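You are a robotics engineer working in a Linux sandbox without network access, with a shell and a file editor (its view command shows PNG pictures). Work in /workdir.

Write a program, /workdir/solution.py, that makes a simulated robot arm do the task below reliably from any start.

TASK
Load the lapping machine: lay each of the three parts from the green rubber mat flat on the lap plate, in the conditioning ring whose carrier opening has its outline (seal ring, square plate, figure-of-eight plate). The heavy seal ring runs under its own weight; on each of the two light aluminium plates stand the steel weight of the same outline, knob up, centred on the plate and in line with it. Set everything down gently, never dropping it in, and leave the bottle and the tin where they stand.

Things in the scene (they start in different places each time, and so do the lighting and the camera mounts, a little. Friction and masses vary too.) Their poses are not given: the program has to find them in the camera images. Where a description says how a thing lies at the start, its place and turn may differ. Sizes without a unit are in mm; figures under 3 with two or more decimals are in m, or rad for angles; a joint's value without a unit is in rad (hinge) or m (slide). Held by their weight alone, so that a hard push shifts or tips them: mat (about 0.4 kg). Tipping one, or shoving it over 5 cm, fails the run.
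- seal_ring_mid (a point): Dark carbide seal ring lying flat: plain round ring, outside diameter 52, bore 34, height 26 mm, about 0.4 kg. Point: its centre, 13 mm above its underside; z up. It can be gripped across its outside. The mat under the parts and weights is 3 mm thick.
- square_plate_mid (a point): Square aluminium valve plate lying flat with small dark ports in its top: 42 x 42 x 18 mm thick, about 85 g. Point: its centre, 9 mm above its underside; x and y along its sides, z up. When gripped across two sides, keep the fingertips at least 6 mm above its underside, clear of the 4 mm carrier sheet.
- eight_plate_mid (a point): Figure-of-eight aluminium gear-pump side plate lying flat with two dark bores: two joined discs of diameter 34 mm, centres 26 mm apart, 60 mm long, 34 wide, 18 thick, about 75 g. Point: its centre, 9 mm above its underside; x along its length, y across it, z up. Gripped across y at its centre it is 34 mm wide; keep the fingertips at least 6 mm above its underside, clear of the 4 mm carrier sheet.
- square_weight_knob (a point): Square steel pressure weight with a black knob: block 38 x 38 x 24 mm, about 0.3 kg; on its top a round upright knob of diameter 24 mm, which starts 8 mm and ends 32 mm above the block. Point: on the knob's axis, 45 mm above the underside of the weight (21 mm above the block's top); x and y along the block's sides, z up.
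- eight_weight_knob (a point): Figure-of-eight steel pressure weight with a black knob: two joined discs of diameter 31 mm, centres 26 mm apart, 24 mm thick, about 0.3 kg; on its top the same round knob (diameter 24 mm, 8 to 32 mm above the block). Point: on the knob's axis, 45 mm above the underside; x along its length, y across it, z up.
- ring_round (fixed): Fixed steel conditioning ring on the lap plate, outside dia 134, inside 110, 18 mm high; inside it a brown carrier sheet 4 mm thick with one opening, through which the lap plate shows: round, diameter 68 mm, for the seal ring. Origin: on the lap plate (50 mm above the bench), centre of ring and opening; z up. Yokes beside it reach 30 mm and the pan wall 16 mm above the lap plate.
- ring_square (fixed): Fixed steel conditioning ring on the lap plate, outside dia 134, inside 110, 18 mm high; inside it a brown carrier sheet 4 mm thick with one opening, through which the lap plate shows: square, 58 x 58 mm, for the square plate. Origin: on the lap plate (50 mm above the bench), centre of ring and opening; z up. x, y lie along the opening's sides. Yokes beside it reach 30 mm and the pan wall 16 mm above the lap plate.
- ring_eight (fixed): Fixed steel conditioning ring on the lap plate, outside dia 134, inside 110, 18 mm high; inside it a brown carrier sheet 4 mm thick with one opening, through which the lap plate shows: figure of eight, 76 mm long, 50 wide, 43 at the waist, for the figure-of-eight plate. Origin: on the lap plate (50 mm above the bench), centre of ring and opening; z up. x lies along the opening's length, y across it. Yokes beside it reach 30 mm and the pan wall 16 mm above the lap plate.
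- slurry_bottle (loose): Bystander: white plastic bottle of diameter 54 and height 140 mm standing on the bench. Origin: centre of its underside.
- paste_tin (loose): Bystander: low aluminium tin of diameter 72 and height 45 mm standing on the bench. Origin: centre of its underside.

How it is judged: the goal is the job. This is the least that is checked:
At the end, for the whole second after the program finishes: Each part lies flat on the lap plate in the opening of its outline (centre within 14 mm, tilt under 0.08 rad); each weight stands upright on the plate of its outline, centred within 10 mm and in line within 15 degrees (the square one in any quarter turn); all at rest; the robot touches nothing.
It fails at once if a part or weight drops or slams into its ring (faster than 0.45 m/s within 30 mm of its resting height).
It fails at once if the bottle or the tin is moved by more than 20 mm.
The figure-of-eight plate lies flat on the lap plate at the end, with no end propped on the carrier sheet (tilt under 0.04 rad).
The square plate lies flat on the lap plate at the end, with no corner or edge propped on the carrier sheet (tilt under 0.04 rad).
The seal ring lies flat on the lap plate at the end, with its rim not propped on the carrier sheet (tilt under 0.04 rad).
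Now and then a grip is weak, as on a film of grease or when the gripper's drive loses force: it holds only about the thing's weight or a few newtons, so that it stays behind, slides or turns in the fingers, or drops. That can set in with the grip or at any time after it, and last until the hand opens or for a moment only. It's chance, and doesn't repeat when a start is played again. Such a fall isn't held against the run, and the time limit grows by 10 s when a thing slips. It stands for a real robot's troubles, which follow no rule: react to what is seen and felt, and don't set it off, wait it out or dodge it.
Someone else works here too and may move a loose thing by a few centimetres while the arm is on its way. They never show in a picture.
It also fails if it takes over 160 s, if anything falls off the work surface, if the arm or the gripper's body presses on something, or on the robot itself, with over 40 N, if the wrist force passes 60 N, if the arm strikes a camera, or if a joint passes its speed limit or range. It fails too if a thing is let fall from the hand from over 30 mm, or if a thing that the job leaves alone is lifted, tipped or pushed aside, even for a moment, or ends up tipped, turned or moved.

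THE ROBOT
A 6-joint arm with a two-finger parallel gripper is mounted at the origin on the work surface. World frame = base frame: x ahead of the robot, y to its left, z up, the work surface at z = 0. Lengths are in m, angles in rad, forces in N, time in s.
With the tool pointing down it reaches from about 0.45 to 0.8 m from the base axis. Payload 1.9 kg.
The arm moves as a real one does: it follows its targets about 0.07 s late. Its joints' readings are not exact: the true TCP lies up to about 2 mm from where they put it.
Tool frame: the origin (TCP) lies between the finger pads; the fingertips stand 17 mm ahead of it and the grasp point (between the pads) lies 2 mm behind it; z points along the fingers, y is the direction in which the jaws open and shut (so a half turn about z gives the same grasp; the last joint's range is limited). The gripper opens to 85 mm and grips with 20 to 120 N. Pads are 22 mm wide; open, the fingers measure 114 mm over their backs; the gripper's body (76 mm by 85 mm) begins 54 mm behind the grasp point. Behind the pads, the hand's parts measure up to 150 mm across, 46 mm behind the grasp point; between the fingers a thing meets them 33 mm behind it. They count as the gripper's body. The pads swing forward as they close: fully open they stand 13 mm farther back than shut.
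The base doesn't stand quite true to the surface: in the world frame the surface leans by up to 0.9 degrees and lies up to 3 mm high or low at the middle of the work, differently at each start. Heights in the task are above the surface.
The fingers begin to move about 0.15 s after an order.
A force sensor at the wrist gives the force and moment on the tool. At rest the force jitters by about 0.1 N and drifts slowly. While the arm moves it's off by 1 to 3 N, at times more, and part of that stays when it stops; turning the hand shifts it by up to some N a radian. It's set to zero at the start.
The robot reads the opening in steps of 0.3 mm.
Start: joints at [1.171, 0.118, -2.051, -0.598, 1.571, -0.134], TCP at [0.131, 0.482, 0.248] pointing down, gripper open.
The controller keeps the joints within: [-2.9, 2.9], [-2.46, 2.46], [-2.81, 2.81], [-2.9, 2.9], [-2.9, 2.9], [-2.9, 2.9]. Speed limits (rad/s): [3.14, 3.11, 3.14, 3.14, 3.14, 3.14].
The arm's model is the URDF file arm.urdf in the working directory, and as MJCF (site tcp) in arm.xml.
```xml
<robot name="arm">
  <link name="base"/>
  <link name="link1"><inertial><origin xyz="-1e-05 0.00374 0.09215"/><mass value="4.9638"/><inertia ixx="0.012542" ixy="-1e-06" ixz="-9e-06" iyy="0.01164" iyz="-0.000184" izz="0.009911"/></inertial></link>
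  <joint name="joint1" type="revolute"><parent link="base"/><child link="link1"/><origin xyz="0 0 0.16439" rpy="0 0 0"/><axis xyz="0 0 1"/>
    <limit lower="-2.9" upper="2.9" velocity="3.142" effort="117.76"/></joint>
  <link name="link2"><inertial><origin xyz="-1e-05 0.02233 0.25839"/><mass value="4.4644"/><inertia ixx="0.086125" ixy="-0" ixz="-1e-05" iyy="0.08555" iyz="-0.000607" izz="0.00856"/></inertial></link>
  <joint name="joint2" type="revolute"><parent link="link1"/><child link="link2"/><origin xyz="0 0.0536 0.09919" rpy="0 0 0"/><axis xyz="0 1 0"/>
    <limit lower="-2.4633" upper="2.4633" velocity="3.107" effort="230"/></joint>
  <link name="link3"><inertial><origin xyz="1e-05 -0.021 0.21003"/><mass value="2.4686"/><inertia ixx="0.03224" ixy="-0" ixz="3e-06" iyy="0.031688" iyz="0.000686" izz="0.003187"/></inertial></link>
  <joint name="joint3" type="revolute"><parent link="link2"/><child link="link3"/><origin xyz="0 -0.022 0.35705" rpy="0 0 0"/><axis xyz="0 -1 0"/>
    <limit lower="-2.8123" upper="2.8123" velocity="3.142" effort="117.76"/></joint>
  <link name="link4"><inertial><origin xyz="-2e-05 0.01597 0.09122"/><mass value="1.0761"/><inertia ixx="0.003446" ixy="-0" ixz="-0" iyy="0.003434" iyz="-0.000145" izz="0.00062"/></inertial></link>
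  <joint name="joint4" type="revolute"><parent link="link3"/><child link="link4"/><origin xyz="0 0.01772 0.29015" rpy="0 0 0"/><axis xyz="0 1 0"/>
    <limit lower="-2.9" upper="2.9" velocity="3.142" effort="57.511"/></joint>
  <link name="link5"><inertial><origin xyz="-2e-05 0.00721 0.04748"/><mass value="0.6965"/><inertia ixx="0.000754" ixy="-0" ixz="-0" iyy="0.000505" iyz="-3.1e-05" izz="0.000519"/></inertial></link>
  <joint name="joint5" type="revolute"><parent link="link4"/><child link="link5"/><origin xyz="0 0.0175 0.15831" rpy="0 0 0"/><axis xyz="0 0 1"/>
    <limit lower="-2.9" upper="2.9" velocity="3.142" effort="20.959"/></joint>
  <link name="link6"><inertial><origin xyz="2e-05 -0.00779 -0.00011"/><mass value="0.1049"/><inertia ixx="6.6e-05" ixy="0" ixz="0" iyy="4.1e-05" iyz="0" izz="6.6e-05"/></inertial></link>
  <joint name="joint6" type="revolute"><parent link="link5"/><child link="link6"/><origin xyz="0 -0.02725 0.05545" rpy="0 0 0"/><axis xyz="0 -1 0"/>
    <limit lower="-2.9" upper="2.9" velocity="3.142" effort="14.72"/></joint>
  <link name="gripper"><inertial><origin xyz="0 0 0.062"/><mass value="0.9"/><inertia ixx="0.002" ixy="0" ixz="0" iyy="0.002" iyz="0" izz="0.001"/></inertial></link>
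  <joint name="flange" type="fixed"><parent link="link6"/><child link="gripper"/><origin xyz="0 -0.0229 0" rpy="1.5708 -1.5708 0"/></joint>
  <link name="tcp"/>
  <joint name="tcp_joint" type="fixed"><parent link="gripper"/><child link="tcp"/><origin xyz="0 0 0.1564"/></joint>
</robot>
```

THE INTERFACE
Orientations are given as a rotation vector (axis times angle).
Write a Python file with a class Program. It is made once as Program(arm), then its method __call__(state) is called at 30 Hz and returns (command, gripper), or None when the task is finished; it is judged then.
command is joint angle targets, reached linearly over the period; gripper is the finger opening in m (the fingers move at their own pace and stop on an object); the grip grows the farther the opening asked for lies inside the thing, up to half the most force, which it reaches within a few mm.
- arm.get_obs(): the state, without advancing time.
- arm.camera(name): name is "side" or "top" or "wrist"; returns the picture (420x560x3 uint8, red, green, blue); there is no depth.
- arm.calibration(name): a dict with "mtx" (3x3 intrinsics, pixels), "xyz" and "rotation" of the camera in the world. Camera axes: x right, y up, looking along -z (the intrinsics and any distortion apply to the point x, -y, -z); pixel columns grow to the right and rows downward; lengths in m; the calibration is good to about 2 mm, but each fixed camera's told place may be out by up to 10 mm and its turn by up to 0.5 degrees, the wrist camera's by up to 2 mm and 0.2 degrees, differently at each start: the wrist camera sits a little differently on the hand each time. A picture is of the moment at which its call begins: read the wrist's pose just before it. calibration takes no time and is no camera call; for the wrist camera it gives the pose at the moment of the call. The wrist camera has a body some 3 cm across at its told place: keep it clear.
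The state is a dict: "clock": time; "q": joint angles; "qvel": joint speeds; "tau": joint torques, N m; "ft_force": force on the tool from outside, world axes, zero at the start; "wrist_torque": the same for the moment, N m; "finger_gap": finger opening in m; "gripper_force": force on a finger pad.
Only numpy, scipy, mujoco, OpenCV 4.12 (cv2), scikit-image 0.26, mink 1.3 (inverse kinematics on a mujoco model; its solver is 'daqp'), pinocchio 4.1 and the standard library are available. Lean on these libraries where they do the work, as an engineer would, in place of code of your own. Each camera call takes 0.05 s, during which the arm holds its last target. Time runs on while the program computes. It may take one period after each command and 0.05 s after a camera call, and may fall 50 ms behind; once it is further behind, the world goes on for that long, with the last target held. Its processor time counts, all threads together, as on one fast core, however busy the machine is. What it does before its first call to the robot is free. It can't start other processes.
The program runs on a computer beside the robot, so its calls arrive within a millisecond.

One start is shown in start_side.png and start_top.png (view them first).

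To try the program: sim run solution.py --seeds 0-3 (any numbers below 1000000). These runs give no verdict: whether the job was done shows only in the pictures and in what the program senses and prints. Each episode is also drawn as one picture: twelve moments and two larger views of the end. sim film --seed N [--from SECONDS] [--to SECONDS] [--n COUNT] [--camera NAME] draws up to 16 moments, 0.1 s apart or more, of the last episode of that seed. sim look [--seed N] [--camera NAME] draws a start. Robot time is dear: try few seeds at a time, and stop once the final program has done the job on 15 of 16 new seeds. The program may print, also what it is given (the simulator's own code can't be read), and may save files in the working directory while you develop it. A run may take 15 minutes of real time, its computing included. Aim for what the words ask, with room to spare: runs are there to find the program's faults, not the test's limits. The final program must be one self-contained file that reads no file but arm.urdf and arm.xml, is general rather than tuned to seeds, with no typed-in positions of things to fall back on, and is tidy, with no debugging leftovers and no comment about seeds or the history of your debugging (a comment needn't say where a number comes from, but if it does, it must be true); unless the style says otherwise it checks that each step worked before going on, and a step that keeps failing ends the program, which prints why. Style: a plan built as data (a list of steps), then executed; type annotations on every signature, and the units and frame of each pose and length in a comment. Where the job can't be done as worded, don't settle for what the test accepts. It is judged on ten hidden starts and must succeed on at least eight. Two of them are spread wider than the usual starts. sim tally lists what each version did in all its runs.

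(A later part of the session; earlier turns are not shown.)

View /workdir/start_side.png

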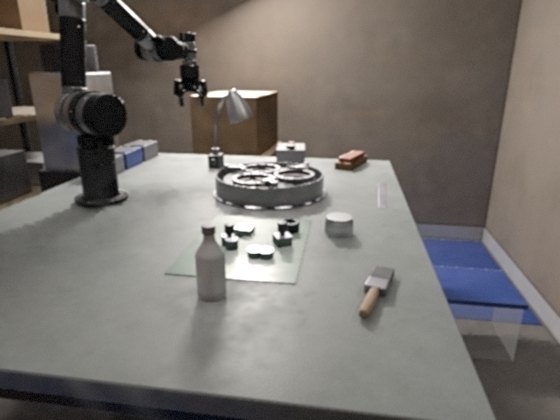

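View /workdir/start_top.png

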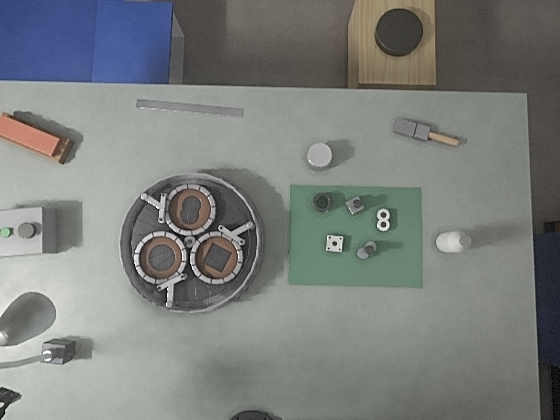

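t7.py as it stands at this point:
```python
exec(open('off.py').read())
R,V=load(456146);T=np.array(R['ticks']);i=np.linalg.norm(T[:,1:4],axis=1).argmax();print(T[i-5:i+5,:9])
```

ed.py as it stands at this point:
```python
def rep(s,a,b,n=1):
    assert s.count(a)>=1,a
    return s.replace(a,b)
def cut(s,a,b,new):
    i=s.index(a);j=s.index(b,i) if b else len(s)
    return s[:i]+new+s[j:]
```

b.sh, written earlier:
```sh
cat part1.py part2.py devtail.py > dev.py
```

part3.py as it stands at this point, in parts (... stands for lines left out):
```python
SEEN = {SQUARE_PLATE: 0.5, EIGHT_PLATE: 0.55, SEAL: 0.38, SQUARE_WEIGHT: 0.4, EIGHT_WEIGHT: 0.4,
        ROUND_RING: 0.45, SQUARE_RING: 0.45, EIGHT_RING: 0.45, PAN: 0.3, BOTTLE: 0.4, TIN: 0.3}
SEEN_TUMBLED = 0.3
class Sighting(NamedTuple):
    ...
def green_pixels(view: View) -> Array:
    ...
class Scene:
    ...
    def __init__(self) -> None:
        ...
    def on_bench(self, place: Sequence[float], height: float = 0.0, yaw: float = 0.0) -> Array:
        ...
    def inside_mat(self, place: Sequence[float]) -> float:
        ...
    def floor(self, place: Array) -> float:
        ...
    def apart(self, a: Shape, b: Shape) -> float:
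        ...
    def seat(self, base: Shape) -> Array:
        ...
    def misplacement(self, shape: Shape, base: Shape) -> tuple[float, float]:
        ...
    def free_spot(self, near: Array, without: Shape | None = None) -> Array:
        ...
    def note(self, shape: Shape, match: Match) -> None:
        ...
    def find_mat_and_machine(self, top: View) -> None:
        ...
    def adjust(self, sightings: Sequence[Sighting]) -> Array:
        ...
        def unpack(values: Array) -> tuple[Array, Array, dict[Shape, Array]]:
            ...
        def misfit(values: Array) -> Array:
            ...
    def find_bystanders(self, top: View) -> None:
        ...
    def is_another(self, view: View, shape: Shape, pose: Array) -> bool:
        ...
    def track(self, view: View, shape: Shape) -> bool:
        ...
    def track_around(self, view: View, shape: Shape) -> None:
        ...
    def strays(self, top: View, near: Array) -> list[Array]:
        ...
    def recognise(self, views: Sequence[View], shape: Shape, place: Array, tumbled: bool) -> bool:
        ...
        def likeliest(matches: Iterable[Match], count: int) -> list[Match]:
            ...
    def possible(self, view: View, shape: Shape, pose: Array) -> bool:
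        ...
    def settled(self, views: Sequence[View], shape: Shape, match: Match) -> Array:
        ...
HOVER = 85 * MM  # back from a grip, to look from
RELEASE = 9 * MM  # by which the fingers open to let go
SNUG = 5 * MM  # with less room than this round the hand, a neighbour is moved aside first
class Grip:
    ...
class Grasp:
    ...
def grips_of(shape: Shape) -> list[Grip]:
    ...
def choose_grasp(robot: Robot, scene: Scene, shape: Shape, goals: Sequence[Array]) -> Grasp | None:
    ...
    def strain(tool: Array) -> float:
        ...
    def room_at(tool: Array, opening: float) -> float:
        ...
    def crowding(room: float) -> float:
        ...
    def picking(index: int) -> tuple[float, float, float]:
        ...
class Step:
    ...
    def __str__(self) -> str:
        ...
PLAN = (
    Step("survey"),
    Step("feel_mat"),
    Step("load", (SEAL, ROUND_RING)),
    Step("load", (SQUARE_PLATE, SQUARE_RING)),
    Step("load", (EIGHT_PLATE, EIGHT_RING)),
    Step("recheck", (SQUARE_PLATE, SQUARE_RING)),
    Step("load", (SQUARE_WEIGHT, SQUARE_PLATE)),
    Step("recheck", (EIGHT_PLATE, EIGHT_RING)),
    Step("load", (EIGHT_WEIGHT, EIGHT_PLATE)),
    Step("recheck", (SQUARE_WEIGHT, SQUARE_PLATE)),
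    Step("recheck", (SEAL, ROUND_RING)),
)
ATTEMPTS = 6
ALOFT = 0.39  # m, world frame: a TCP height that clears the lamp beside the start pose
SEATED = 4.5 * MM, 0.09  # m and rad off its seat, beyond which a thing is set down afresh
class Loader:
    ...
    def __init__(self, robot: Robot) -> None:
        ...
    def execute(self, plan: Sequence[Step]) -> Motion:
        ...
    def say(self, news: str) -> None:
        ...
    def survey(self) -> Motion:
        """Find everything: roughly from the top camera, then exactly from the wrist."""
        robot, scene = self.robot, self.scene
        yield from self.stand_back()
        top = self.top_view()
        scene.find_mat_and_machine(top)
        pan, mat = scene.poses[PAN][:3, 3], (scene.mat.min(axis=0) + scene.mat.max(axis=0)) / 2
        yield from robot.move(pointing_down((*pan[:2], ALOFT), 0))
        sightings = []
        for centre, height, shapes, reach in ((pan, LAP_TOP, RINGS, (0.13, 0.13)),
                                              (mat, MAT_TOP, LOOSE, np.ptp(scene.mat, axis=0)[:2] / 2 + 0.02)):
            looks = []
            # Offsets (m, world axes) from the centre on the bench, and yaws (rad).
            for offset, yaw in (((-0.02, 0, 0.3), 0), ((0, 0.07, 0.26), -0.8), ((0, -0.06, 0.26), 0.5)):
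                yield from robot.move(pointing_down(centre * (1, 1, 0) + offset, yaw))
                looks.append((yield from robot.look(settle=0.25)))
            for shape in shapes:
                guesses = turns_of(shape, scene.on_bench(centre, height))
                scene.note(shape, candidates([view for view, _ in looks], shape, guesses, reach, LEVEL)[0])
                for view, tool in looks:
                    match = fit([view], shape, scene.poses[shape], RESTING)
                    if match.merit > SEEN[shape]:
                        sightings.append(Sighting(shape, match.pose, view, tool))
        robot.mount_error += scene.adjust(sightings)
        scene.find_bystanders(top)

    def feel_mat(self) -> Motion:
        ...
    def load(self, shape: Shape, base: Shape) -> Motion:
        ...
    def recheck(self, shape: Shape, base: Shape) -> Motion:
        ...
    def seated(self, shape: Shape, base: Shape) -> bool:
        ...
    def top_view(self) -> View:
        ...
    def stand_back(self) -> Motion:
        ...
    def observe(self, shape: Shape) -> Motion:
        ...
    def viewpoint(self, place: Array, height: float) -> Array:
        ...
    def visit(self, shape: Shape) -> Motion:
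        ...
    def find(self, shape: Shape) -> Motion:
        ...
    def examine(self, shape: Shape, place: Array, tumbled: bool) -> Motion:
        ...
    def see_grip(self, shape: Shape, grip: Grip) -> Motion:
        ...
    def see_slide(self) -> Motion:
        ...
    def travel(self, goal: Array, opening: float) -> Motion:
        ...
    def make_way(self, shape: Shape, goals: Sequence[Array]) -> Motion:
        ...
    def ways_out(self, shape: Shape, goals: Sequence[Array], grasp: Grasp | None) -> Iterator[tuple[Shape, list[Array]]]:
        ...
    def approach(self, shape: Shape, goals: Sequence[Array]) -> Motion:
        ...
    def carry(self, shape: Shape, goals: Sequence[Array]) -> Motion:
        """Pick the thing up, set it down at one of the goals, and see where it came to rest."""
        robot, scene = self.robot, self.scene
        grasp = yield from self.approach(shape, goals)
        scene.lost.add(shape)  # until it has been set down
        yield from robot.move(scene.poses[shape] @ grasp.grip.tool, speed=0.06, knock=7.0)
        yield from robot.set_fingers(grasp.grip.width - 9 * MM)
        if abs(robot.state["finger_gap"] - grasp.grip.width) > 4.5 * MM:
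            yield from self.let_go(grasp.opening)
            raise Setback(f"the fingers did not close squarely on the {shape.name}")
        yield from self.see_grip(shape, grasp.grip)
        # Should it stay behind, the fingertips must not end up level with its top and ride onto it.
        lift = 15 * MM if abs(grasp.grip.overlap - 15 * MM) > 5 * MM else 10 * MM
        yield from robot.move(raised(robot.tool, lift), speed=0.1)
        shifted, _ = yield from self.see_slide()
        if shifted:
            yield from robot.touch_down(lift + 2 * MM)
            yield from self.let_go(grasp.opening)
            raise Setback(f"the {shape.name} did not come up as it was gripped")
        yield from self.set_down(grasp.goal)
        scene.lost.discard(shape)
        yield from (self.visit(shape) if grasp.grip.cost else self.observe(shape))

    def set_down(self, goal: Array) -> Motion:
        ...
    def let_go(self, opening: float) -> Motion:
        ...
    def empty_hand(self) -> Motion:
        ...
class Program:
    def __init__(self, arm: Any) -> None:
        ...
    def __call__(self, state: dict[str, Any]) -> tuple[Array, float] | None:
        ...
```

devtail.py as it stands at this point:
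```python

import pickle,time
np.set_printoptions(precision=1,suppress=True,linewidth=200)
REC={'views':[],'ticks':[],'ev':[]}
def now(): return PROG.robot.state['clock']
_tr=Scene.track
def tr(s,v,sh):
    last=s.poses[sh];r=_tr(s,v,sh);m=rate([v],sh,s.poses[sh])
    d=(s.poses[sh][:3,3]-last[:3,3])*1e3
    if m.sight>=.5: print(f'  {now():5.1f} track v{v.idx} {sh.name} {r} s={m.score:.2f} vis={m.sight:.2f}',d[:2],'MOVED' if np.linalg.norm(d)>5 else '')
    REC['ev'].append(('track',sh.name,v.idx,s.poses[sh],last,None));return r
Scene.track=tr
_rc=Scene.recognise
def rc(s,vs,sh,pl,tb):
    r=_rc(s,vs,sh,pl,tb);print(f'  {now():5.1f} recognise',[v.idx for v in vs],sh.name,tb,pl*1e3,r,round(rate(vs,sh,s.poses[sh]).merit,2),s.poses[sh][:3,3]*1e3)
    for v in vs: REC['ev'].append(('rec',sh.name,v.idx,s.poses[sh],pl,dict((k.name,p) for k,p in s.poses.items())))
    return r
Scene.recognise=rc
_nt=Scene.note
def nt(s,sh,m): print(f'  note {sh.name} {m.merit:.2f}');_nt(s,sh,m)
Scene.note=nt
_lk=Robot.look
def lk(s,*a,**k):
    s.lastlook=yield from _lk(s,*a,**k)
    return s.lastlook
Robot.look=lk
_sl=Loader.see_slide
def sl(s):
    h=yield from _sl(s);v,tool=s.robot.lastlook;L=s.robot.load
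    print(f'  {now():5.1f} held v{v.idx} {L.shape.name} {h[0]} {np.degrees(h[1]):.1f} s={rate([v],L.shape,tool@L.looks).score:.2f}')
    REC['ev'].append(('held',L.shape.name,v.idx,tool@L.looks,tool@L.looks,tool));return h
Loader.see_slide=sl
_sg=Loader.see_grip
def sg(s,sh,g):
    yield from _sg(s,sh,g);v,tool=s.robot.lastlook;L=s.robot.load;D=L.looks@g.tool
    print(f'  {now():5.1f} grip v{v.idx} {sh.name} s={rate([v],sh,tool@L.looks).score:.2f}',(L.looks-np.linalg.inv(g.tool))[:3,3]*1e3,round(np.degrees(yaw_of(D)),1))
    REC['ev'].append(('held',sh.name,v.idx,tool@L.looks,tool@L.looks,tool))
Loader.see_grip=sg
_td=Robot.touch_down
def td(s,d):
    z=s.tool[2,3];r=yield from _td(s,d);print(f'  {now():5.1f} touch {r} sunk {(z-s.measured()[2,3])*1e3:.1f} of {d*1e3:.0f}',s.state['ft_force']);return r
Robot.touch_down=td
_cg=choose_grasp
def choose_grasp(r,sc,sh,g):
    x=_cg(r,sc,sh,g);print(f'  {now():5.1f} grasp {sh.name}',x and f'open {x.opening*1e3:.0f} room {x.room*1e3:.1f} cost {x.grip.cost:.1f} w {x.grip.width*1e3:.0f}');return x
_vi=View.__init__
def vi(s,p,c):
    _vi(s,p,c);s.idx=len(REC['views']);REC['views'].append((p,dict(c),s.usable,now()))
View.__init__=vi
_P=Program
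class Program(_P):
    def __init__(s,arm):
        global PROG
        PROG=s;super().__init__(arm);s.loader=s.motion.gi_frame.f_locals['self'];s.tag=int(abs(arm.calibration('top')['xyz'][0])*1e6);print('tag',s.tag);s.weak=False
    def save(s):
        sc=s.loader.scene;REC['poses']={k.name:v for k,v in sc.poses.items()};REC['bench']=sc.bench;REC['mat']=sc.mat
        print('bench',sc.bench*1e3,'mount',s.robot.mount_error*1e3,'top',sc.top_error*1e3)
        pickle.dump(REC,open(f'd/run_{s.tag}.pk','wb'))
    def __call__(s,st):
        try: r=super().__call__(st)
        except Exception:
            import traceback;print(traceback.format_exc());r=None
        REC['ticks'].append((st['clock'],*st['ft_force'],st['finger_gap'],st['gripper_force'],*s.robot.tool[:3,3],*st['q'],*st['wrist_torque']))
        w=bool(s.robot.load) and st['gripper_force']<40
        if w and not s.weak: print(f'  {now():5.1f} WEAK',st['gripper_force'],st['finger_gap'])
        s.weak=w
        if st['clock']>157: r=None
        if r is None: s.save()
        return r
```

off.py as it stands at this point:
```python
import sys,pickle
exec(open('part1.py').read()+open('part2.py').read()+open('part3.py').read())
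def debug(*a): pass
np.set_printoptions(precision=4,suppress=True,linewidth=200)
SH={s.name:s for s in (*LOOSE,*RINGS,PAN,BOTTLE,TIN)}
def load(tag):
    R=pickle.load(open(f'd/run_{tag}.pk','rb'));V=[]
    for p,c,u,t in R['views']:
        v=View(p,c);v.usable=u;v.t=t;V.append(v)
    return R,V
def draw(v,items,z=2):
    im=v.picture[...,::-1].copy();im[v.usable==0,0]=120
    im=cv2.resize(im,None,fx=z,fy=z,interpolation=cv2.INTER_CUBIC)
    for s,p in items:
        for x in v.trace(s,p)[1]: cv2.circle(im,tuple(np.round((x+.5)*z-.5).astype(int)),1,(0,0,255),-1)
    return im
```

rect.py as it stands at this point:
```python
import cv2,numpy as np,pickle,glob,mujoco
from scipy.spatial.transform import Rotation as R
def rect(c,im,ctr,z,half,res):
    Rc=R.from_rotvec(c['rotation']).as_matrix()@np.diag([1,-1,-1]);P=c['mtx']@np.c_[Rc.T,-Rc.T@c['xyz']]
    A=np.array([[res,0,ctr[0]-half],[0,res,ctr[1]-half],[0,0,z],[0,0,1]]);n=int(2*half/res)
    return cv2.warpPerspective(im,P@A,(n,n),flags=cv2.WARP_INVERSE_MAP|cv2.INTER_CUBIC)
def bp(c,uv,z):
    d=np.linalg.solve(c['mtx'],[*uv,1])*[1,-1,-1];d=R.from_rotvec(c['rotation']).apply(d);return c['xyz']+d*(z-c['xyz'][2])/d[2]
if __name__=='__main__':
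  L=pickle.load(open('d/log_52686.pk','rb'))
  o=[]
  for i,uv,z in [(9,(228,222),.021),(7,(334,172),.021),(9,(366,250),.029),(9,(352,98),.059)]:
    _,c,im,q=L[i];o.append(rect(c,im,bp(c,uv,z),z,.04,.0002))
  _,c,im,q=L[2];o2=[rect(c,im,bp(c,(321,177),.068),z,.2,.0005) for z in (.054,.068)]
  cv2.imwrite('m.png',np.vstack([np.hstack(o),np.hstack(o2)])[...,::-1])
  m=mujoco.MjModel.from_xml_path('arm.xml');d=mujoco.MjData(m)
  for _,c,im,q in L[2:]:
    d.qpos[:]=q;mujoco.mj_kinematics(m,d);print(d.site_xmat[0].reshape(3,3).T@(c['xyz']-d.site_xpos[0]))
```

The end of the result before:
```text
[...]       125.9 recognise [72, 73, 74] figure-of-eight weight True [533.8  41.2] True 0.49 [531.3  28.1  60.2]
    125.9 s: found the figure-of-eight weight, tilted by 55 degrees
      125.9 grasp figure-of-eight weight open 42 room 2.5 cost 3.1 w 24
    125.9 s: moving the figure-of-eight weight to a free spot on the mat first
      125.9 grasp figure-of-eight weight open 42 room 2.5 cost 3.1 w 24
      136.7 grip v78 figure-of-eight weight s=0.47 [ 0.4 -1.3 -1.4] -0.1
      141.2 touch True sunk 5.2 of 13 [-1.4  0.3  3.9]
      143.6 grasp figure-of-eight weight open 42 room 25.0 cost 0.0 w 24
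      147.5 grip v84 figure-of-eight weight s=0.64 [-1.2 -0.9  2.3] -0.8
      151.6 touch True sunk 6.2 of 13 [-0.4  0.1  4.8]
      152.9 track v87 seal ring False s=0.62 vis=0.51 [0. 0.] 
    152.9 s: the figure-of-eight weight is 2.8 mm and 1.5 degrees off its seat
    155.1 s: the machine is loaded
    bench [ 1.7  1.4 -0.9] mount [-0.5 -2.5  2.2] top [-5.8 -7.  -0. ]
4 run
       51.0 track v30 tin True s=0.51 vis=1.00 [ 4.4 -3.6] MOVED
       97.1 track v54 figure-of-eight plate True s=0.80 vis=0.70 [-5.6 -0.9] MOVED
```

```bash
cd /workdir; cat > t7.py <<'E'
exec(open('off.py').read())
R,V=load(508116);T=np.array(R['ticks']);print(T[(T[:,0]>77)&(T[:,0]<84.6)][::5,:15])
E
python3 t7.py; sim film --seed 10 --from 81.5 --to 84 --n 6 --camera wrist; awk '/^seed 10/,/^seed 11/' o5.txt | sed -n '/ 76.9 /,/ 84.5 /p' | head -20
```

```text
[[78.8     0.0005 -0.1217 -0.0295  0.085   0.      0.5171 -0.0968  0.1823 -0.3124  0.3184 -2.0813 -0.829   1.5705 -1.6966]
 [78.9667 -0.7394  1.4357  0.0801  0.0796  0.      0.5241 -0.1005  0.1823 -0.3198  0.3208 -2.067  -0.8108  1.5897 -1.716 ]
 [79.1333 -1.6232 -0.1861 -1.6888  0.078   0.      0.5422 -0.11    0.1823 -0.3696  0.3463 -1.9647 -0.6593  1.7126 -1.8343]
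 [79.3     0.0593  0.3215  0.0813  0.078   0.      0.5643 -0.1217  0.1823 -0.4468  0.4256 -1.7506 -0.3668  1.9083 -2.0518]
 [79.4667 -0.3529 -0.2962  0.3125  0.078   0.      0.5796 -0.1298  0.1823 -0.5054  0.548  -1.4913 -0.0369  2.0727 -2.2812]
 [79.6333  0.2259 -0.7103 -0.4092  0.078   0.      0.5836 -0.1318  0.1823 -0.529   0.6339 -1.3271  0.1575  2.1467 -2.4082]
 [79.8     0.3462 -0.0802  0.4049  0.078   0.      0.5836 -0.1318  0.1783 -0.5308  0.6437 -1.3086  0.1824  2.155  -2.4229]
 [79.9667  0.5568  0.1347  1.1308  0.078   0.      0.5836 -0.1318  0.1516 -0.5308  0.6493 -1.33    0.1521  2.1558 -2.4234]
 [80.1333 -0.2709 -0.2427  0.8273  0.078   0.      0.5836 -0.1318  0.1118 -0.5308  0.6934 -1.3826  0.0563  2.1558 -2.4234]
 [80.3    -0.3015 -0.3672 -0.6467  0.078   0.      0.5836 -0.1318  0.0856 -0.5308  0.7519 -1.4253 -0.0389  2.1558 -2.4234]
 [80.4667  0.2325 -0.3741 -0.5471  0.078   0.      0.5836 -0.1318  0.0818 -0.5308  0.7798 -1.4385 -0.078   2.1558 -2.4234]
 [80.6333  0.0817 -0.0262  0.2458  0.078   0.      0.5836 -0.1318  0.0818 -0.5308  0.7803 -1.4386 -0.0807  2.1558 -2.4234]
 [80.85    0.1705 -0.254   0.1856  0.078   0.      0.5831 -0.1287  0.0786 -0.5308  0.7803 -1.4393 -0.0835  2.1564 -2.4234]
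 [81.0167 -0.1745 -0.9576  0.6128  0.078   0.      0.581  -0.1154  0.0651 -0.5224  0.7828 -1.4668 -0.122   2.1613 -2.4158]
 [81.1833  0.4407  0.2813  0.2509  0.078   0.      0.5784 -0.0992  0.0486 -0.5023  0.796  -1.5237 -0.2001  2.1712 -2.3969]
 [81.35    0.2533 -0.1695 -0.5911  0.078   0.      0.5772 -0.0913  0.0405 -0.4843  0.8114 -1.5683 -0.2667  2.1797 -2.38  ]
 [81.5167 -0.0003  0.0268  0.2479  0.078   0.      0.5771 -0.0909  0.0401 -0.4792  0.8165 -1.5783 -0.2846  2.1819 -2.3744]
 [81.6833  0.0714 -0.0529  0.0859  0.078   0.      0.5771 -0.0909  0.0401 -0.4792  0.8165 -1.5783 -0.2849  2.1819 -2.3737]
 [81.9     0.1169 -0.229   0.3006  0.078   0.      0.5772 -0.0909  0.0401 -0.4792  0.8166 -1.5783 -0.2849  2.1819 -2.3736]
 [82.0667 -0.0267 -0.2659  0.1129  0.078   0.      0.5771 -0.0903  0.0395 -0.4792  0.8174 -1.5783 -0.2849  2.1819 -2.3736]
 [82.2333 -0.2749 -0.7197  0.7189  0.078   0.      0.5765 -0.0862  0.0353 -0.4766  0.8197 -1.5785 -0.29    2.1819 -2.3735]
 [82.4     0.3694  0.1367 -0.2054  0.078   0.      0.5754 -0.0795  0.0286 -0.469   0.827  -1.5952 -0.3196  2.1857 -2.3651]
 [82.5667  0.0317 -0.0504  0.2982  0.078   0.      0.5746 -0.0743  0.0234 -0.4601  0.8368 -1.6157 -0.3522  2.1902 -2.3559]
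 [82.7333  0.0425 -0.07   -0.1336  0.078   0.      0.5744 -0.0729  0.0221 -0.4554  0.842  -1.6254 -0.3697  2.1926 -2.3509]
 [82.9    -0.0455  0.0112  0.0863  0.078   0.      0.5744 -0.0729  0.0221 -0.4551  0.8423 -1.6262 -0.3716  2.1928 -2.3503]
 [83.0667  0.1833 -0.038   0.026   0.063   0.      0.5744 -0.0729  0.0221 -0.4551  0.8423 -1.6262 -0.3716  2.1929 -2.3503]
 [83.2333 -0.4537 -0.9289  6.9647  0.0523 61.4454  0.5744 -0.0729  0.0221 -0.4552  0.8422 -1.6261 -0.3726  2.195  -2.3499]
 [83.4    -0.3144 -1.0307  7.0085  0.0523 61.4457  0.5744 -0.0729  0.0221 -0.4552  0.8422 -1.6261 -0.3726  2.195  -2.3499]
 [83.5667  0.0469 -0.1143  0.3062  0.0675  0.      0.5744 -0.0729  0.0221 -0.4551  0.8423 -1.6262 -0.3725  2.1949 -2.3499]
 [83.7333 -0.1913 -0.1243  0.0095  0.078   0.      0.5744 -0.0729  0.0221 -0.4551  0.8423 -1.6263 -0.3725  2.1949 -2.3499]
 [83.9    -0.0696 -0.1352 -0.0855  0.078   0.      0.575  -0.0767  0.0258 -0.4551  0.8423 -1.6263 -0.3725  2.1949 -2.3499]
 [84.0667 -0.4391  0.413  -1.2332  0.078   0.      0.5785 -0.0988  0.048  -0.4642  0.8323 -1.6026 -0.3169  2.1887 -2.3637]
 [84.2333  0.532  -0.9176  0.6148  0.078   0.      0.5825 -0.1246  0.0738 -0.498   0.8013 -1.5169 -0.186   2.1714 -2.3983]
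 [84.4    -0.7843 -1.1103  0.7232  0.078   0.      0.5837 -0.1327  0.0818 -0.5233  0.7863 -1.4437 -0.0911  2.1591 -2.4218]
 [84.5667  0.3058 -0.1556 -0.3804  0.078   0.      0.5838 -0.1327  0.0892 -0.527   0.7849 -1.4348 -0.0758  2.1558 -2.4259]]
picture: /workdir/pics/part_1_10.png
       76.9 recognise [37, 38, 39] figure-of-eight plate False [573.4 -66.6] True 0.86 [573.5 -65.8  20.3]
     76.9 s: found the figure-of-eight plate, tilted by 180 degrees
       76.9 track v40 bottle True s=0.58 vis=1.00 [0.1 0. ] 
       76.9 track v40 tin True s=0.55 vis=1.00 [ 0.2 -0.4] 
       76.9 grasp figure-of-eight plate None
       76.9 grasp figure-of-eight plate None
       76.9 grasp figure-of-eight plate open 78 room 25.0 cost 8.1 w 60
     76.9 s: moving the figure-of-eight plate to a free spot on the mat first
       76.9 grasp figure-of-eight plate open 78 room 25.0 cost 8.1 w 60
       80.7 track v41 figure-of-eight plate True s=0.81 vis=1.00 [-0.1 -0.8] 
       80.7 track v41 square weight True s=0.63 vis=0.86 [ 0. -0.] 
       81.7 track v42 figure-of-eight plate True s=0.80 vis=1.00 [ 0.1 -0.1] 
     84.5 s: load figure-of-eight plate -> eight ring, attempt 3: the fingers did not close squarely on the figure-of-eight plate
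```

```bash
cd /workdir; sim film --seed 10 --from 82.9 --to 83.6 --n 4 --camera wrist
```

View /workdir/pics/part_1_10.png

```text
picture: /workdir/pics/part_2_10.png
```

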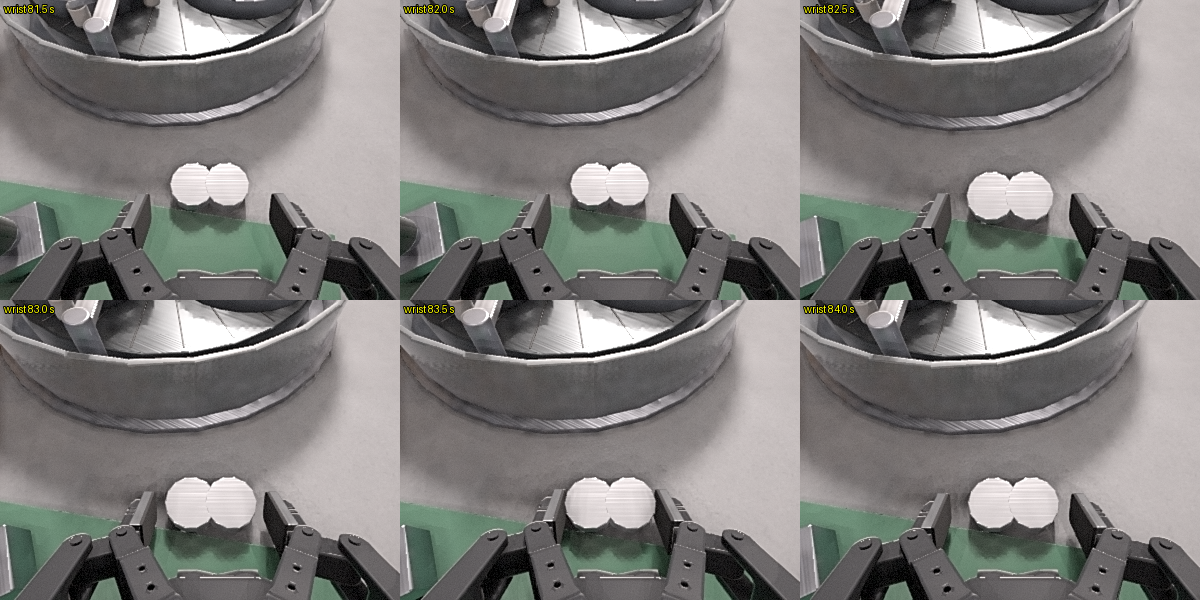

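View /workdir/pics/part_2_10.png

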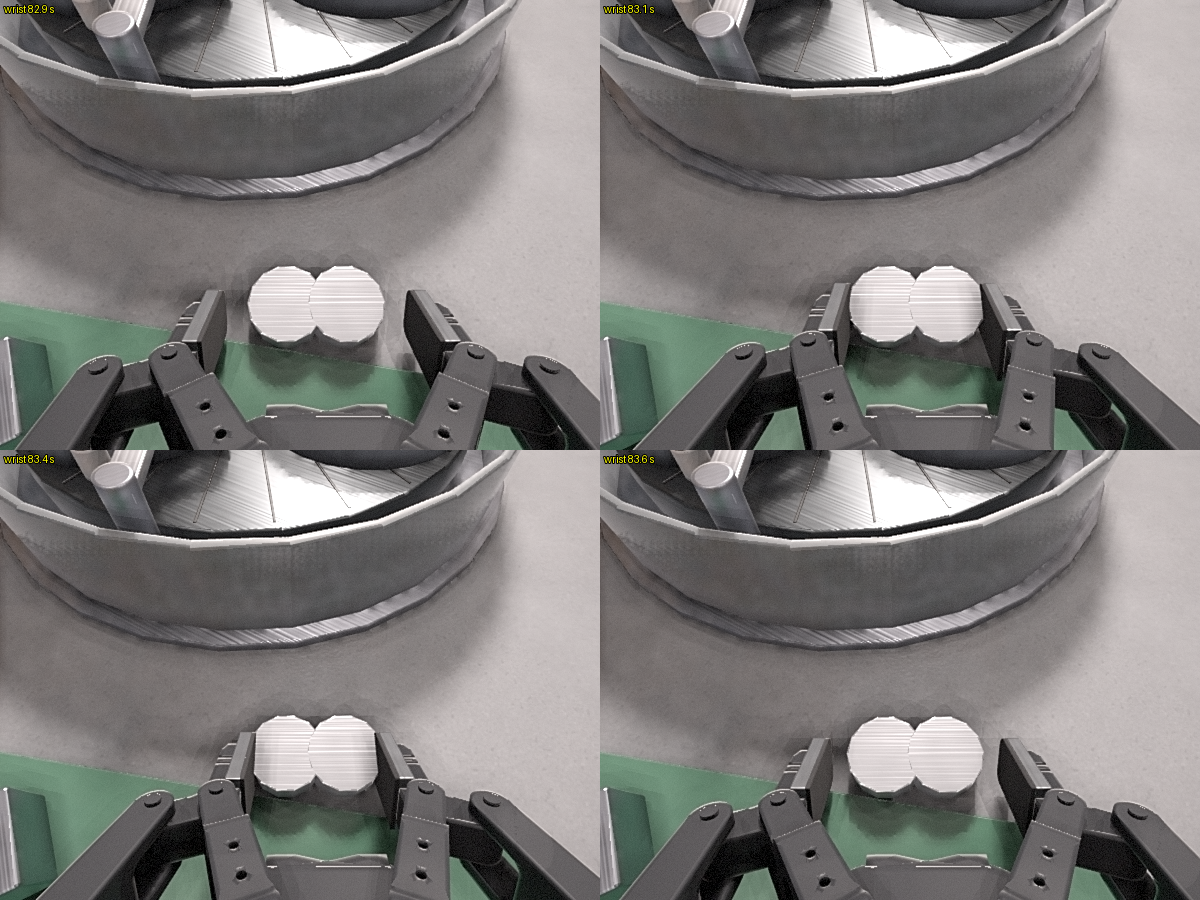

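```bash
cd /workdir; python3 - <<'E'
from ed import *
s=open('part3.py').read()
s=rep(s,'''        yield from robot.set_fingers(grasp.grip.width - 9 * MM)
        if abs(robot.state["finger_gap"] - grasp.grip.width) > 4.5 * MM:
''','''        # The pads give more in the unusual grips, which bear on a small patch.
        yield from robot.set_fingers(grasp.grip.width - (15 * MM if grasp.grip.cost else 9 * MM))
        if not robot.holding() or robot.state["finger_gap"] > grasp.grip.width + 4 * MM:
''')
s=cut(s,"        for centre, height, shapes, reach in","                yield from robot.move(pointing_down(centre",'''        areas = (pan, LAP_TOP, RINGS, (0.13, 0.13)), (mat, MAT_TOP, LOOSE, np.ptp(scene.mat, axis=0)[:2] / 2 + 0.02)
        for centre, height, shapes, reach in areas:
            aside = 0.12 * np.sign((pan + mat - 2 * centre)[1])
            looks = []
            # From above, then turned, which shows the camera mount's error, then from aside, for depth.
            # The offsets (m, world axes) are from the area's centre on the bench; the yaws are in rad.
            for offset, yaw in (((-0.02, 0, 0.3), 0), ((0, 0.03, 0.27), -0.9), ((-0.01, aside, 0.27), 0)):
''')
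open('part3.py','w').write(s)
s=open('devtail.py').read()
s=s.replace("REC['views'].append((p,dict(c),s.usable,now()))","REC['views'].append((p,dict(c),s.usable,now()))")
s=s.replace("pickle.dump(REC,open(f'd/run_{s.tag}.pk','wb'))","REC['views']=[(cv2.imencode('.jpg',p,[1,97,cv2.IMWRITE_JPEG_SAMPLING_FACTOR,cv2.IMWRITE_JPEG_SAMPLING_FACTOR_444])[1],c,cv2.imencode('.png',u)[1],t) for p,c,u,t in REC['views']];pickle.dump(REC,open(f'd/run_{s.tag}.pk','wb'))")
open('devtail.py','w').write(s)
s=open('off.py').read()
s=s.replace("v=View(p,c);v.usable=u","v=View(cv2.imdecode(p,1),c);v.usable=cv2.imdecode(u,0)")
open('off.py','w').write(s)
E
cat > t7.py <<'E'
exec(open('off.py').read())
L=pickle.load(open('d/log_52686.pk','rb'));vs=[View(x[2],x[1]) for x in L[:2]]
def tri(pp):
    A=[];b=[]
    for v,u in zip(vs,pp):
        for i in (0,1): r=u[i]*v.matrix[2]-v.matrix[i];A.append(r[:3]);b.append(-r[3])
    return np.linalg.lstsq(A,b)[0]
print(tri([(5,342),(221,98)]),tri([(38,316),(235,123)]))
E
python3 t7.py; mv d/run_* old/; sh b.sh; sim run dev.py --seeds 20-27 > o6.txt;  grep -v -E "track.*True|note|printed|drawn|held.*False|grasp.*room 25.0 cost 0.0" o6.txt|uniq; grep MOVED o6.txt; grep note o6.txt | sort | awk '{k=$2$3$4; sub(/[0-9.]+$/,"",k); if(!(k in m)){m[k]=1;print}}'
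```

```text
[0.3065 0.4912 0.3048] [0.3502 0.4825 0.2077]
seed 20: ran (100.91 s, 4.22 s of it while the program computed)
  peaks (forces smoothed over 0.04 s; joint_speed as a share of its limit): {'wrist_N': 10.19, 'joint_speed': 0.66}
    tag 480067
       17.0 touch True sunk 9.2 of 19 [-3.1  1.8  9.6]
       21.8 grip v11 seal ring s=0.64 [-1.4  0.5  1.7] 0.0
       27.2 touch True sunk 8.4 of 13 [ 0.3 -1.   1.3]
     28.5 s: the seal ring is 1.1 mm and 0.0 degrees off its seat
       33.6 grip v18 square plate s=0.79 [-1.   0.3  1.7] -0.0
       38.4 touch True sunk 8.3 of 13 [-0.2 -0.8  8.1]
     39.7 s: the square plate is 1.2 mm and 0.2 degrees off its seat
       39.7 grasp figure-of-eight plate open 52 room 20.3 cost 0.0 w 34
       44.2 grip v25 figure-of-eight plate s=0.81 [ 0.   0.1 -0.2] -0.1
       49.1 touch True sunk 8.8 of 13 [-0.7 -0.5  7.1]
     50.4 s: the figure-of-eight plate is 1.5 mm and 0.2 degrees off its seat
       57.1 grip v33 square weight s=0.61 [-0.5  0.1  1.3] -0.1
       57.3 WEAK 28.036417365074158 0.023048
       57.6 held v34 square weight True 0.5 s=0.05
       59.7 touch False sunk 16.3 of 17 [ 0.9 -0.8  2. ]
     60.8 s: load square weight -> square plate, attempt 1: the square weight did not come up as it was gripped
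       63.6 recognise [35, 36, 37] square weight False [ 631.9 -337.8] True 0.76 [ 632.1 -338.     7.2]
     63.6 s: found the square weight, tilted by 1 degrees
       67.9 grip v41 square weight s=0.61 [-0.3  0.2  1. ] -0.2
       68.0 WEAK 23.031650483608246 0.023048
       68.3 held v42 square weight True 0.7 s=0.04
       70.4 touch False sunk 16.2 of 17 [ 0.8 -1.2  0.9]
     71.5 s: load square weight -> square plate, attempt 2: the square weight did not come up as it was gripped
       74.3 recognise [43, 44, 45] square weight False [ 631.8 -337.9] True 0.77 [ 632.  -338.3    7.2]
     74.3 s: found the square weight, tilted by 1 degrees
       78.5 grip v49 square weight s=0.62 [-0.5  0.1  1.2] -0.4
       83.6 touch True sunk 8.6 of 13 [-0.7 -0.2  4.7]
     84.9 s: the square weight is 1.6 mm and 0.4 degrees off its seat
       91.2 grip v57 figure-of-eight weight s=0.57 [-0.3  0.1  1.2] -1.6
       96.0 touch True sunk 8.4 of 13 [-0.5 -0.2  4.4]
     97.2 s: the figure-of-eight weight is 1.7 mm and 1.0 degrees off its seat
     99.4 s: the machine is loaded
    bench [10.6 -6.2 -4.6] mount [ 0.2 -0.2  0.1] top [ 3.6  9.2 -0. ]
seed 21: ran (81.42 s, 3.67 s of it while the program computed)
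  peaks (forces smoothed over 0.04 s; joint_speed as a share of its limit): {'wrist_N': 11.72, 'joint_speed': 0.65}
    tag 506380
       16.9 touch True sunk 9.1 of 19 [-5.5  3.1 12.5]
       21.9 grip v11 seal ring s=0.61 [-1.1 -0.5  1.9] -0.0
       26.1 touch True sunk 6.9 of 13 [-1.9 -0.6  6. ]
     27.3 s: the seal ring is 1.3 mm and 0.0 degrees off its seat
       32.2 grip v18 square plate s=0.84 [ 0.1 -0.5  0.2] 0.4
       37.8 touch True sunk 8.9 of 13 [-1.1 -0.8  6. ]
     39.0 s: the square plate is 2.1 mm and 0.7 degrees off its seat
       39.0 grasp figure-of-eight plate open 52 room 13.0 cost 0.0 w 34
       44.5 grip v25 figure-of-eight plate s=0.82 [ 0.2 -0.5 -0.3] -0.1
       49.6 touch True sunk 8.9 of 13 [-1.  -0.6  6.6]
     50.8 s: the figure-of-eight plate is 2.0 mm and 0.2 degrees off its seat
       58.2 grip v33 square weight s=0.55 [-1.5 -0.4  2.5] 0.1
       64.0 touch True sunk 7.6 of 13 [-0.6 -0.9  2.3]
     65.3 s: the square weight is 1.1 mm and 0.2 degrees off its seat
       71.7 grip v41 figure-of-eight weight s=0.51 [-1.5 -0.2  2.8] -0.7
       76.3 touch True sunk 7.5 of 13 [-0.8 -0.4  2.1]
     77.5 s: the figure-of-eight weight is 1.2 mm and 0.2 degrees off its seat
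     80.0 s: the machine is loaded
    bench [-9.7 -5.7  8.2] mount [-0.9 -0.9  0.1] top [-6.5 -9.   0. ]
seed 22: ran (79.01 s, 4.26 s of it while the program computed)
  peaks (forces smoothed over 0.04 s; joint_speed as a share of its limit): {'wrist_N': 10.24, 'joint_speed': 0.66}
    tag 467580
       16.8 touch True sunk 8.4 of 19 [-4.3  3.4 10.7]
       21.5 grip v11 seal ring s=0.55 [-1.6 -0.2  2.7] -0.0
       26.4 touch True sunk 7.2 of 13 [-1.6 -0.4  7. ]
     27.6 s: the seal ring is 0.9 mm and 0.0 degrees off its seat
       32.9 grip v18 square plate s=0.72 [-1.3 -0.1  1.6] 0.3
       38.2 touch True sunk 8.3 of 13 [-1.5 -0.4  7. ]
     39.5 s: the square plate is 1.1 mm and 0.5 degrees off its seat
       39.5 grasp figure-of-eight plate open 46 room 8.4 cost 0.0 w 34
       44.6 grip v25 figure-of-eight plate s=0.85 [ 0.4 -0.3 -0.7] 0.1
       49.7 touch True sunk 8.2 of 13 [-1.8  0.1 10.3]
     50.9 s: the figure-of-eight plate is 1.7 mm and 0.4 degrees off its seat
       57.3 grip v33 square weight s=0.43 [-2.   0.5  4. ] -1.6
       61.9 touch True sunk 7.2 of 13 [-1.1 -0.2  3.5]
     63.2 s: the square weight is 0.8 mm and 1.6 degrees off its seat
       69.3 grip v41 figure-of-eight weight s=0.43 [-0.8 -0.2  2.1] 1.3
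       74.0 touch True sunk 7.2 of 13 [-1.6 -0.1  6.8]
     75.3 s: the figure-of-eight weight is 1.3 mm and 1.1 degrees off its seat
     77.5 s: the machine is loaded
    bench [-3.7 -3.1  1.4] mount [ 0.2 -0.8 -0.3] top [ 4.9  2.8 -0. ]
seed 23: ran (91.42 s, 4.37 s of it while the program computed)
  peaks (forces smoothed over 0.04 s; joint_speed as a share of its limit): {'wrist_N': 10.53, 'joint_speed': 0.68}
    tag 474200
       16.8 touch True sunk 11.0 of 19 [-5.   1.8 10.8]
       17.4 grasp seal ring open 70 room 21.7 cost 0.0 w 52
       21.8 grip v11 seal ring s=0.57 [-0.8 -0.5  1.3] 0.0
       21.9 WEAK 20.513804679794703 0.050116
       22.2 held v12 seal ring True 0.0 s=0.11
       23.6 touch False sunk 11.9 of 12 [-1.5 -2.   1.6]
     24.7 s: load seal ring -> round ring, attempt 1: the seal ring did not come up as it was gripped
       27.6 recognise [13, 14, 15] seal ring False [ 561.5 -337.2] True 0.59 [ 562.4 -336.9    8.2]
     27.6 s: found the seal ring, tilted by 1 degrees
       27.6 grasp seal ring open 70 room 23.3 cost 0.0 w 52
       32.2 grip v19 seal ring s=0.56 [-1.2 -0.4  1.6] 0.0
       37.3 touch True sunk 7.2 of 13 [-3.1 -1.9  7. ]
     38.5 s: the seal ring is 1.1 mm and 0.0 degrees off its seat
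       38.5 grasp square plate open 60 room 21.3 cost 0.0 w 42
       43.8 grip v26 square plate s=0.70 [-1.2 -0.2  1.1] 0.2
       48.5 touch True sunk 7.8 of 13 [-1.5 -0.5  7.8]
     49.8 s: the square plate is 1.0 mm and 0.1 degrees off its seat
       54.7 grip v33 figure-of-eight plate s=0.83 [ 0.4 -0.5 -1.1] 0.1
       60.1 touch True sunk 7.9 of 13 [-2.1 -1.8  6.9]
     61.4 s: the figure-of-eight plate is 1.2 mm and 0.3 degrees off its seat
       67.5 grip v41 square weight s=0.44 [-1.3 -0.1  3.1] -0.0
       71.8 touch True sunk 7.1 of 13 [-1.4 -1.1  3.8]
     73.0 s: the square weight is 1.3 mm and 1.2 degrees off its seat
       80.4 grip v49 figure-of-eight weight s=0.60 [-0.9 -0.2  1.6] -0.6
       86.1 touch True sunk 7.6 of 13 [-1.  -1.2  2.9]
     87.4 s: the figure-of-eight weight is 1.2 mm and 0.2 degrees off its seat
     89.8 s: the machine is loaded
    bench [ 8.  -7.  -1.7] mount [ 0.7 -0.8  1. ] top [ 2.9  5.5 -0. ]
seed 24: ran (79.59 s, 2.81 s of it while the program computed)
  peaks (forces smoothed over 0.04 s; joint_speed as a share of its limit): {'wrist_N': 7.78, 'joint_speed': 0.66}
    tag 467320
       16.6 touch True sunk 7.8 of 19 [-2.3  3.7  7.8]
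       17.3 grasp seal ring open 70 room 21.9 cost 0.0 w 52
       22.0 grip v11 seal ring s=0.58 [-1.6  0.2  2.1] -0.0
       26.9 touch True sunk 6.6 of 13 [-0.3  0.3  0.7]
     28.1 s: the seal ring is 0.5 mm and 0.0 degrees off its seat
       33.2 grip v18 square plate s=0.80 [-1.4  0.3  2.5] -0.0
       33.3 WEAK 28.564778566360474 0.041272
       38.7 touch True sunk 8.9 of 13 [0.6 1.  2.1]
     40.0 s: the square plate is 0.8 mm and 0.4 degrees off its seat
       44.8 grip v25 figure-of-eight plate s=0.85 [-0.7  0.3  1. ] 0.0
       49.2 touch True sunk 8.0 of 13 [-1.1  0.1  7.1]
     50.5 s: the figure-of-eight plate is 1.2 mm and 0.2 degrees off its seat
       57.6 grip v33 square weight s=0.53 [-1.9  0.3  3.1] -2.2
       63.1 touch True sunk 7.9 of 13 [-0.8  0.1  4.1]
     64.4 s: the square weight is 1.3 mm and 0.4 degrees off its seat
       70.4 grip v41 figure-of-eight weight s=0.67 [-1.2  0.2  2.4] -0.9
       74.5 touch True sunk 7.2 of 13 [-1.5 -0.   5.7]
     75.8 s: the figure-of-eight weight is 1.2 mm and 0.6 degrees off its seat
     78.1 s: the machine is loaded
    bench [ 8.9 13.8 -2. ] mount [-2.   1.5 -0.6] top [  9.7 -13.4  -0. ]
seed 25: ran (77.33 s, 2.58 s of it while the program computed)
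  peaks (forces smoothed over 0.04 s; joint_speed as a share of its limit): {'wrist_N': 10.59, 'joint_speed': 0.67}
    tag 478867
       16.2 touch True sunk 7.8 of 19 [-4.4  2.8 11.4]
       16.8 grasp seal ring open 70 room 24.8 cost 0.0 w 52
       20.9 grip v11 seal ring s=0.57 [-0.1  0.2  0.6] 0.0
       26.1 touch True sunk 8.3 of 13 [-1.3 -0.5  5.2]
     27.3 s: the seal ring is 1.6 mm and 0.0 degrees off its seat
       31.9 grip v18 square plate s=0.80 [-0.9  0.5  2.1] 0.2
       36.2 touch True sunk 8.4 of 13 [-1.3 -0.   7.9]
     37.5 s: the square plate is 1.6 mm and 0.1 degrees off its seat
       42.1 grip v25 figure-of-eight plate s=0.79 [ 0.4  0.3 -0.2] -0.4
       47.1 touch True sunk 9.8 of 13 [-0.9  0.1  7.3]
     48.4 s: the figure-of-eight plate is 2.7 mm and 0.3 degrees off its seat
       54.5 grip v33 square weight s=0.65 [-1.6 -0.   3.1] 0.0
       58.8 touch True sunk 7.3 of 13 [-1.   0.1  5.3]
     60.1 s: the square weight is 1.2 mm and 0.8 degrees off its seat
       66.9 grip v41 figure-of-eight weight s=0.64 [-1.   0.3  1.4] 0.2
       72.3 touch True sunk 9.3 of 13 [-0.4 -0.   1.7]
     73.6 s: the figure-of-eight weight is 1.8 mm and 0.4 degrees off its seat
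     75.8 s: the machine is loaded
    bench [-6.1 -0.8  6.2] mount [ 0.3  1.3 -0.6] top [7.8 1.2 0. ]
seed 26: ran (77.73 s, 2.92 s of it while the program computed)
  peaks (forces smoothed over 0.04 s; joint_speed as a share of its limit): {'wrist_N': 10.96, 'joint_speed': 0.66}
    tag 494373
       16.6 touch True sunk 9.0 of 19 [-3.2  3.9  7.2]
       21.6 grip v11 seal ring s=0.66 [-0.8  0.1  1.6] -0.0
       25.8 touch True sunk 7.0 of 13 [-1.7 -0.1  4.8]
     27.1 s: the seal ring is 0.6 mm and 0.0 degrees off its seat
       31.7 grip v18 square plate s=0.87 [-1.5  0.3  2. ] 0.2
       36.7 touch True sunk 8.3 of 13 [-1.6 -0.   6.3]
     37.9 s: the square plate is 1.2 mm and 0.0 degrees off its seat
       43.4 grip v25 figure-of-eight plate s=0.84 [-0.5  0.2  1.1] 0.1
       48.9 touch True sunk 8.7 of 13 [-2.1 -0.6  8. ]
     50.1 s: the figure-of-eight plate is 1.7 mm and 0.1 degrees off its seat
       56.4 grip v33 square weight s=0.65 [-0.9  0.2  2.4] -1.0
       60.8 touch True sunk 6.9 of 13 [-1.5 -0.4  3.1]
     62.1 s: the square weight is 0.9 mm and 2.1 degrees off its seat
       68.1 grip v41 figure-of-eight weight s=0.64 [-1.2  0.2  2.2] -0.8
       72.7 touch True sunk 7.8 of 13 [-1.5 -0.3  5.1]
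     73.9 s: the figure-of-eight weight is 1.5 mm and 0.4 degrees off its seat
     76.1 s: the machine is loaded
    bench [-4.6 -3.   1.8] mount [1.7 0.3 0. ] top [12.9 -6.3  0. ]
seed 27: ran (80.38 s, 2.9 s of it while the program computed)
  peaks (forces smoothed over 0.04 s; joint_speed as a share of its limit): {'wrist_N': 12.03, 'joint_speed': 0.66}
    tag 459332
       16.3 touch True sunk 8.2 of 19 [-4.6  1.8  7.2]
       21.3 grip v11 seal ring s=0.56 [-2.2 -0.7  3. ] -0.0
       25.9 touch True sunk 7.5 of 13 [-2.  -0.7  3. ]
     27.1 s: the seal ring is 0.9 mm and 0.0 degrees off its seat
       32.3 grip v18 square plate s=0.83 [-1.1 -0.5  2.2] 0.5
       33.3 WEAK 15.972056686878204 0.04154
       35.5 held v20 square plate True 0.6 s=0.18
     35.5 s: the square plate has shifted in the fingers
       38.4 touch True sunk 22.5 of 31 [-1.9  0.3  5.9]
     39.7 s: the square plate is 1.6 mm and 0.8 degrees off its seat
       44.3 grip v25 figure-of-eight plate s=0.86 [-0.3 -0.7  0.4] -0.2
       49.4 touch True sunk 8.3 of 13 [-2.3 -0.5  7.7]
     50.7 s: the figure-of-eight plate is 1.6 mm and 0.0 degrees off its seat
       56.7 grip v33 square weight s=0.41 [-2.1 -0.6  3.7] -0.9
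       61.0 touch True sunk 7.0 of 13 [-2.  -0.7  5. ]
     62.3 s: the square weight is 1.4 mm and 0.6 degrees off its seat
       69.3 grip v41 figure-of-eight weight s=0.47 [-1.2 -0.6  2.3] 0.1
       75.2 touch True sunk 8.3 of 13 [-1.6 -0.4  4.7]
     76.5 s: the figure-of-eight weight is 1.6 mm and 0.2 degrees off its seat
     78.9 s: the machine is loaded
    bench [13.7 11.3 -3.7] mount [-0.4 -2.1 -0.4] top [-5.7  3.8 -0. ]
8 run
       63.6 track v38 tin True s=0.59 vis=1.00 [-5.3 -0.4] MOVED
       86.1 track v54 tin True s=0.56 vis=1.00 [5.4 0.3] MOVED
       29.9 track v16 bottle True s=0.80 vis=0.61 [-5.1  0.7] MOVED
      note bottle 0.55
      note eight ring 0.62
      note figure-of-eight plate 0.75
      note figure-of-eight weight 0.62
      note pan 0.53
      note round ring 0.63
      note seal ring 0.53
      note square plate 0.68
      note square ring 0.62
      note square weight 0.62
      note tin 0.45
```

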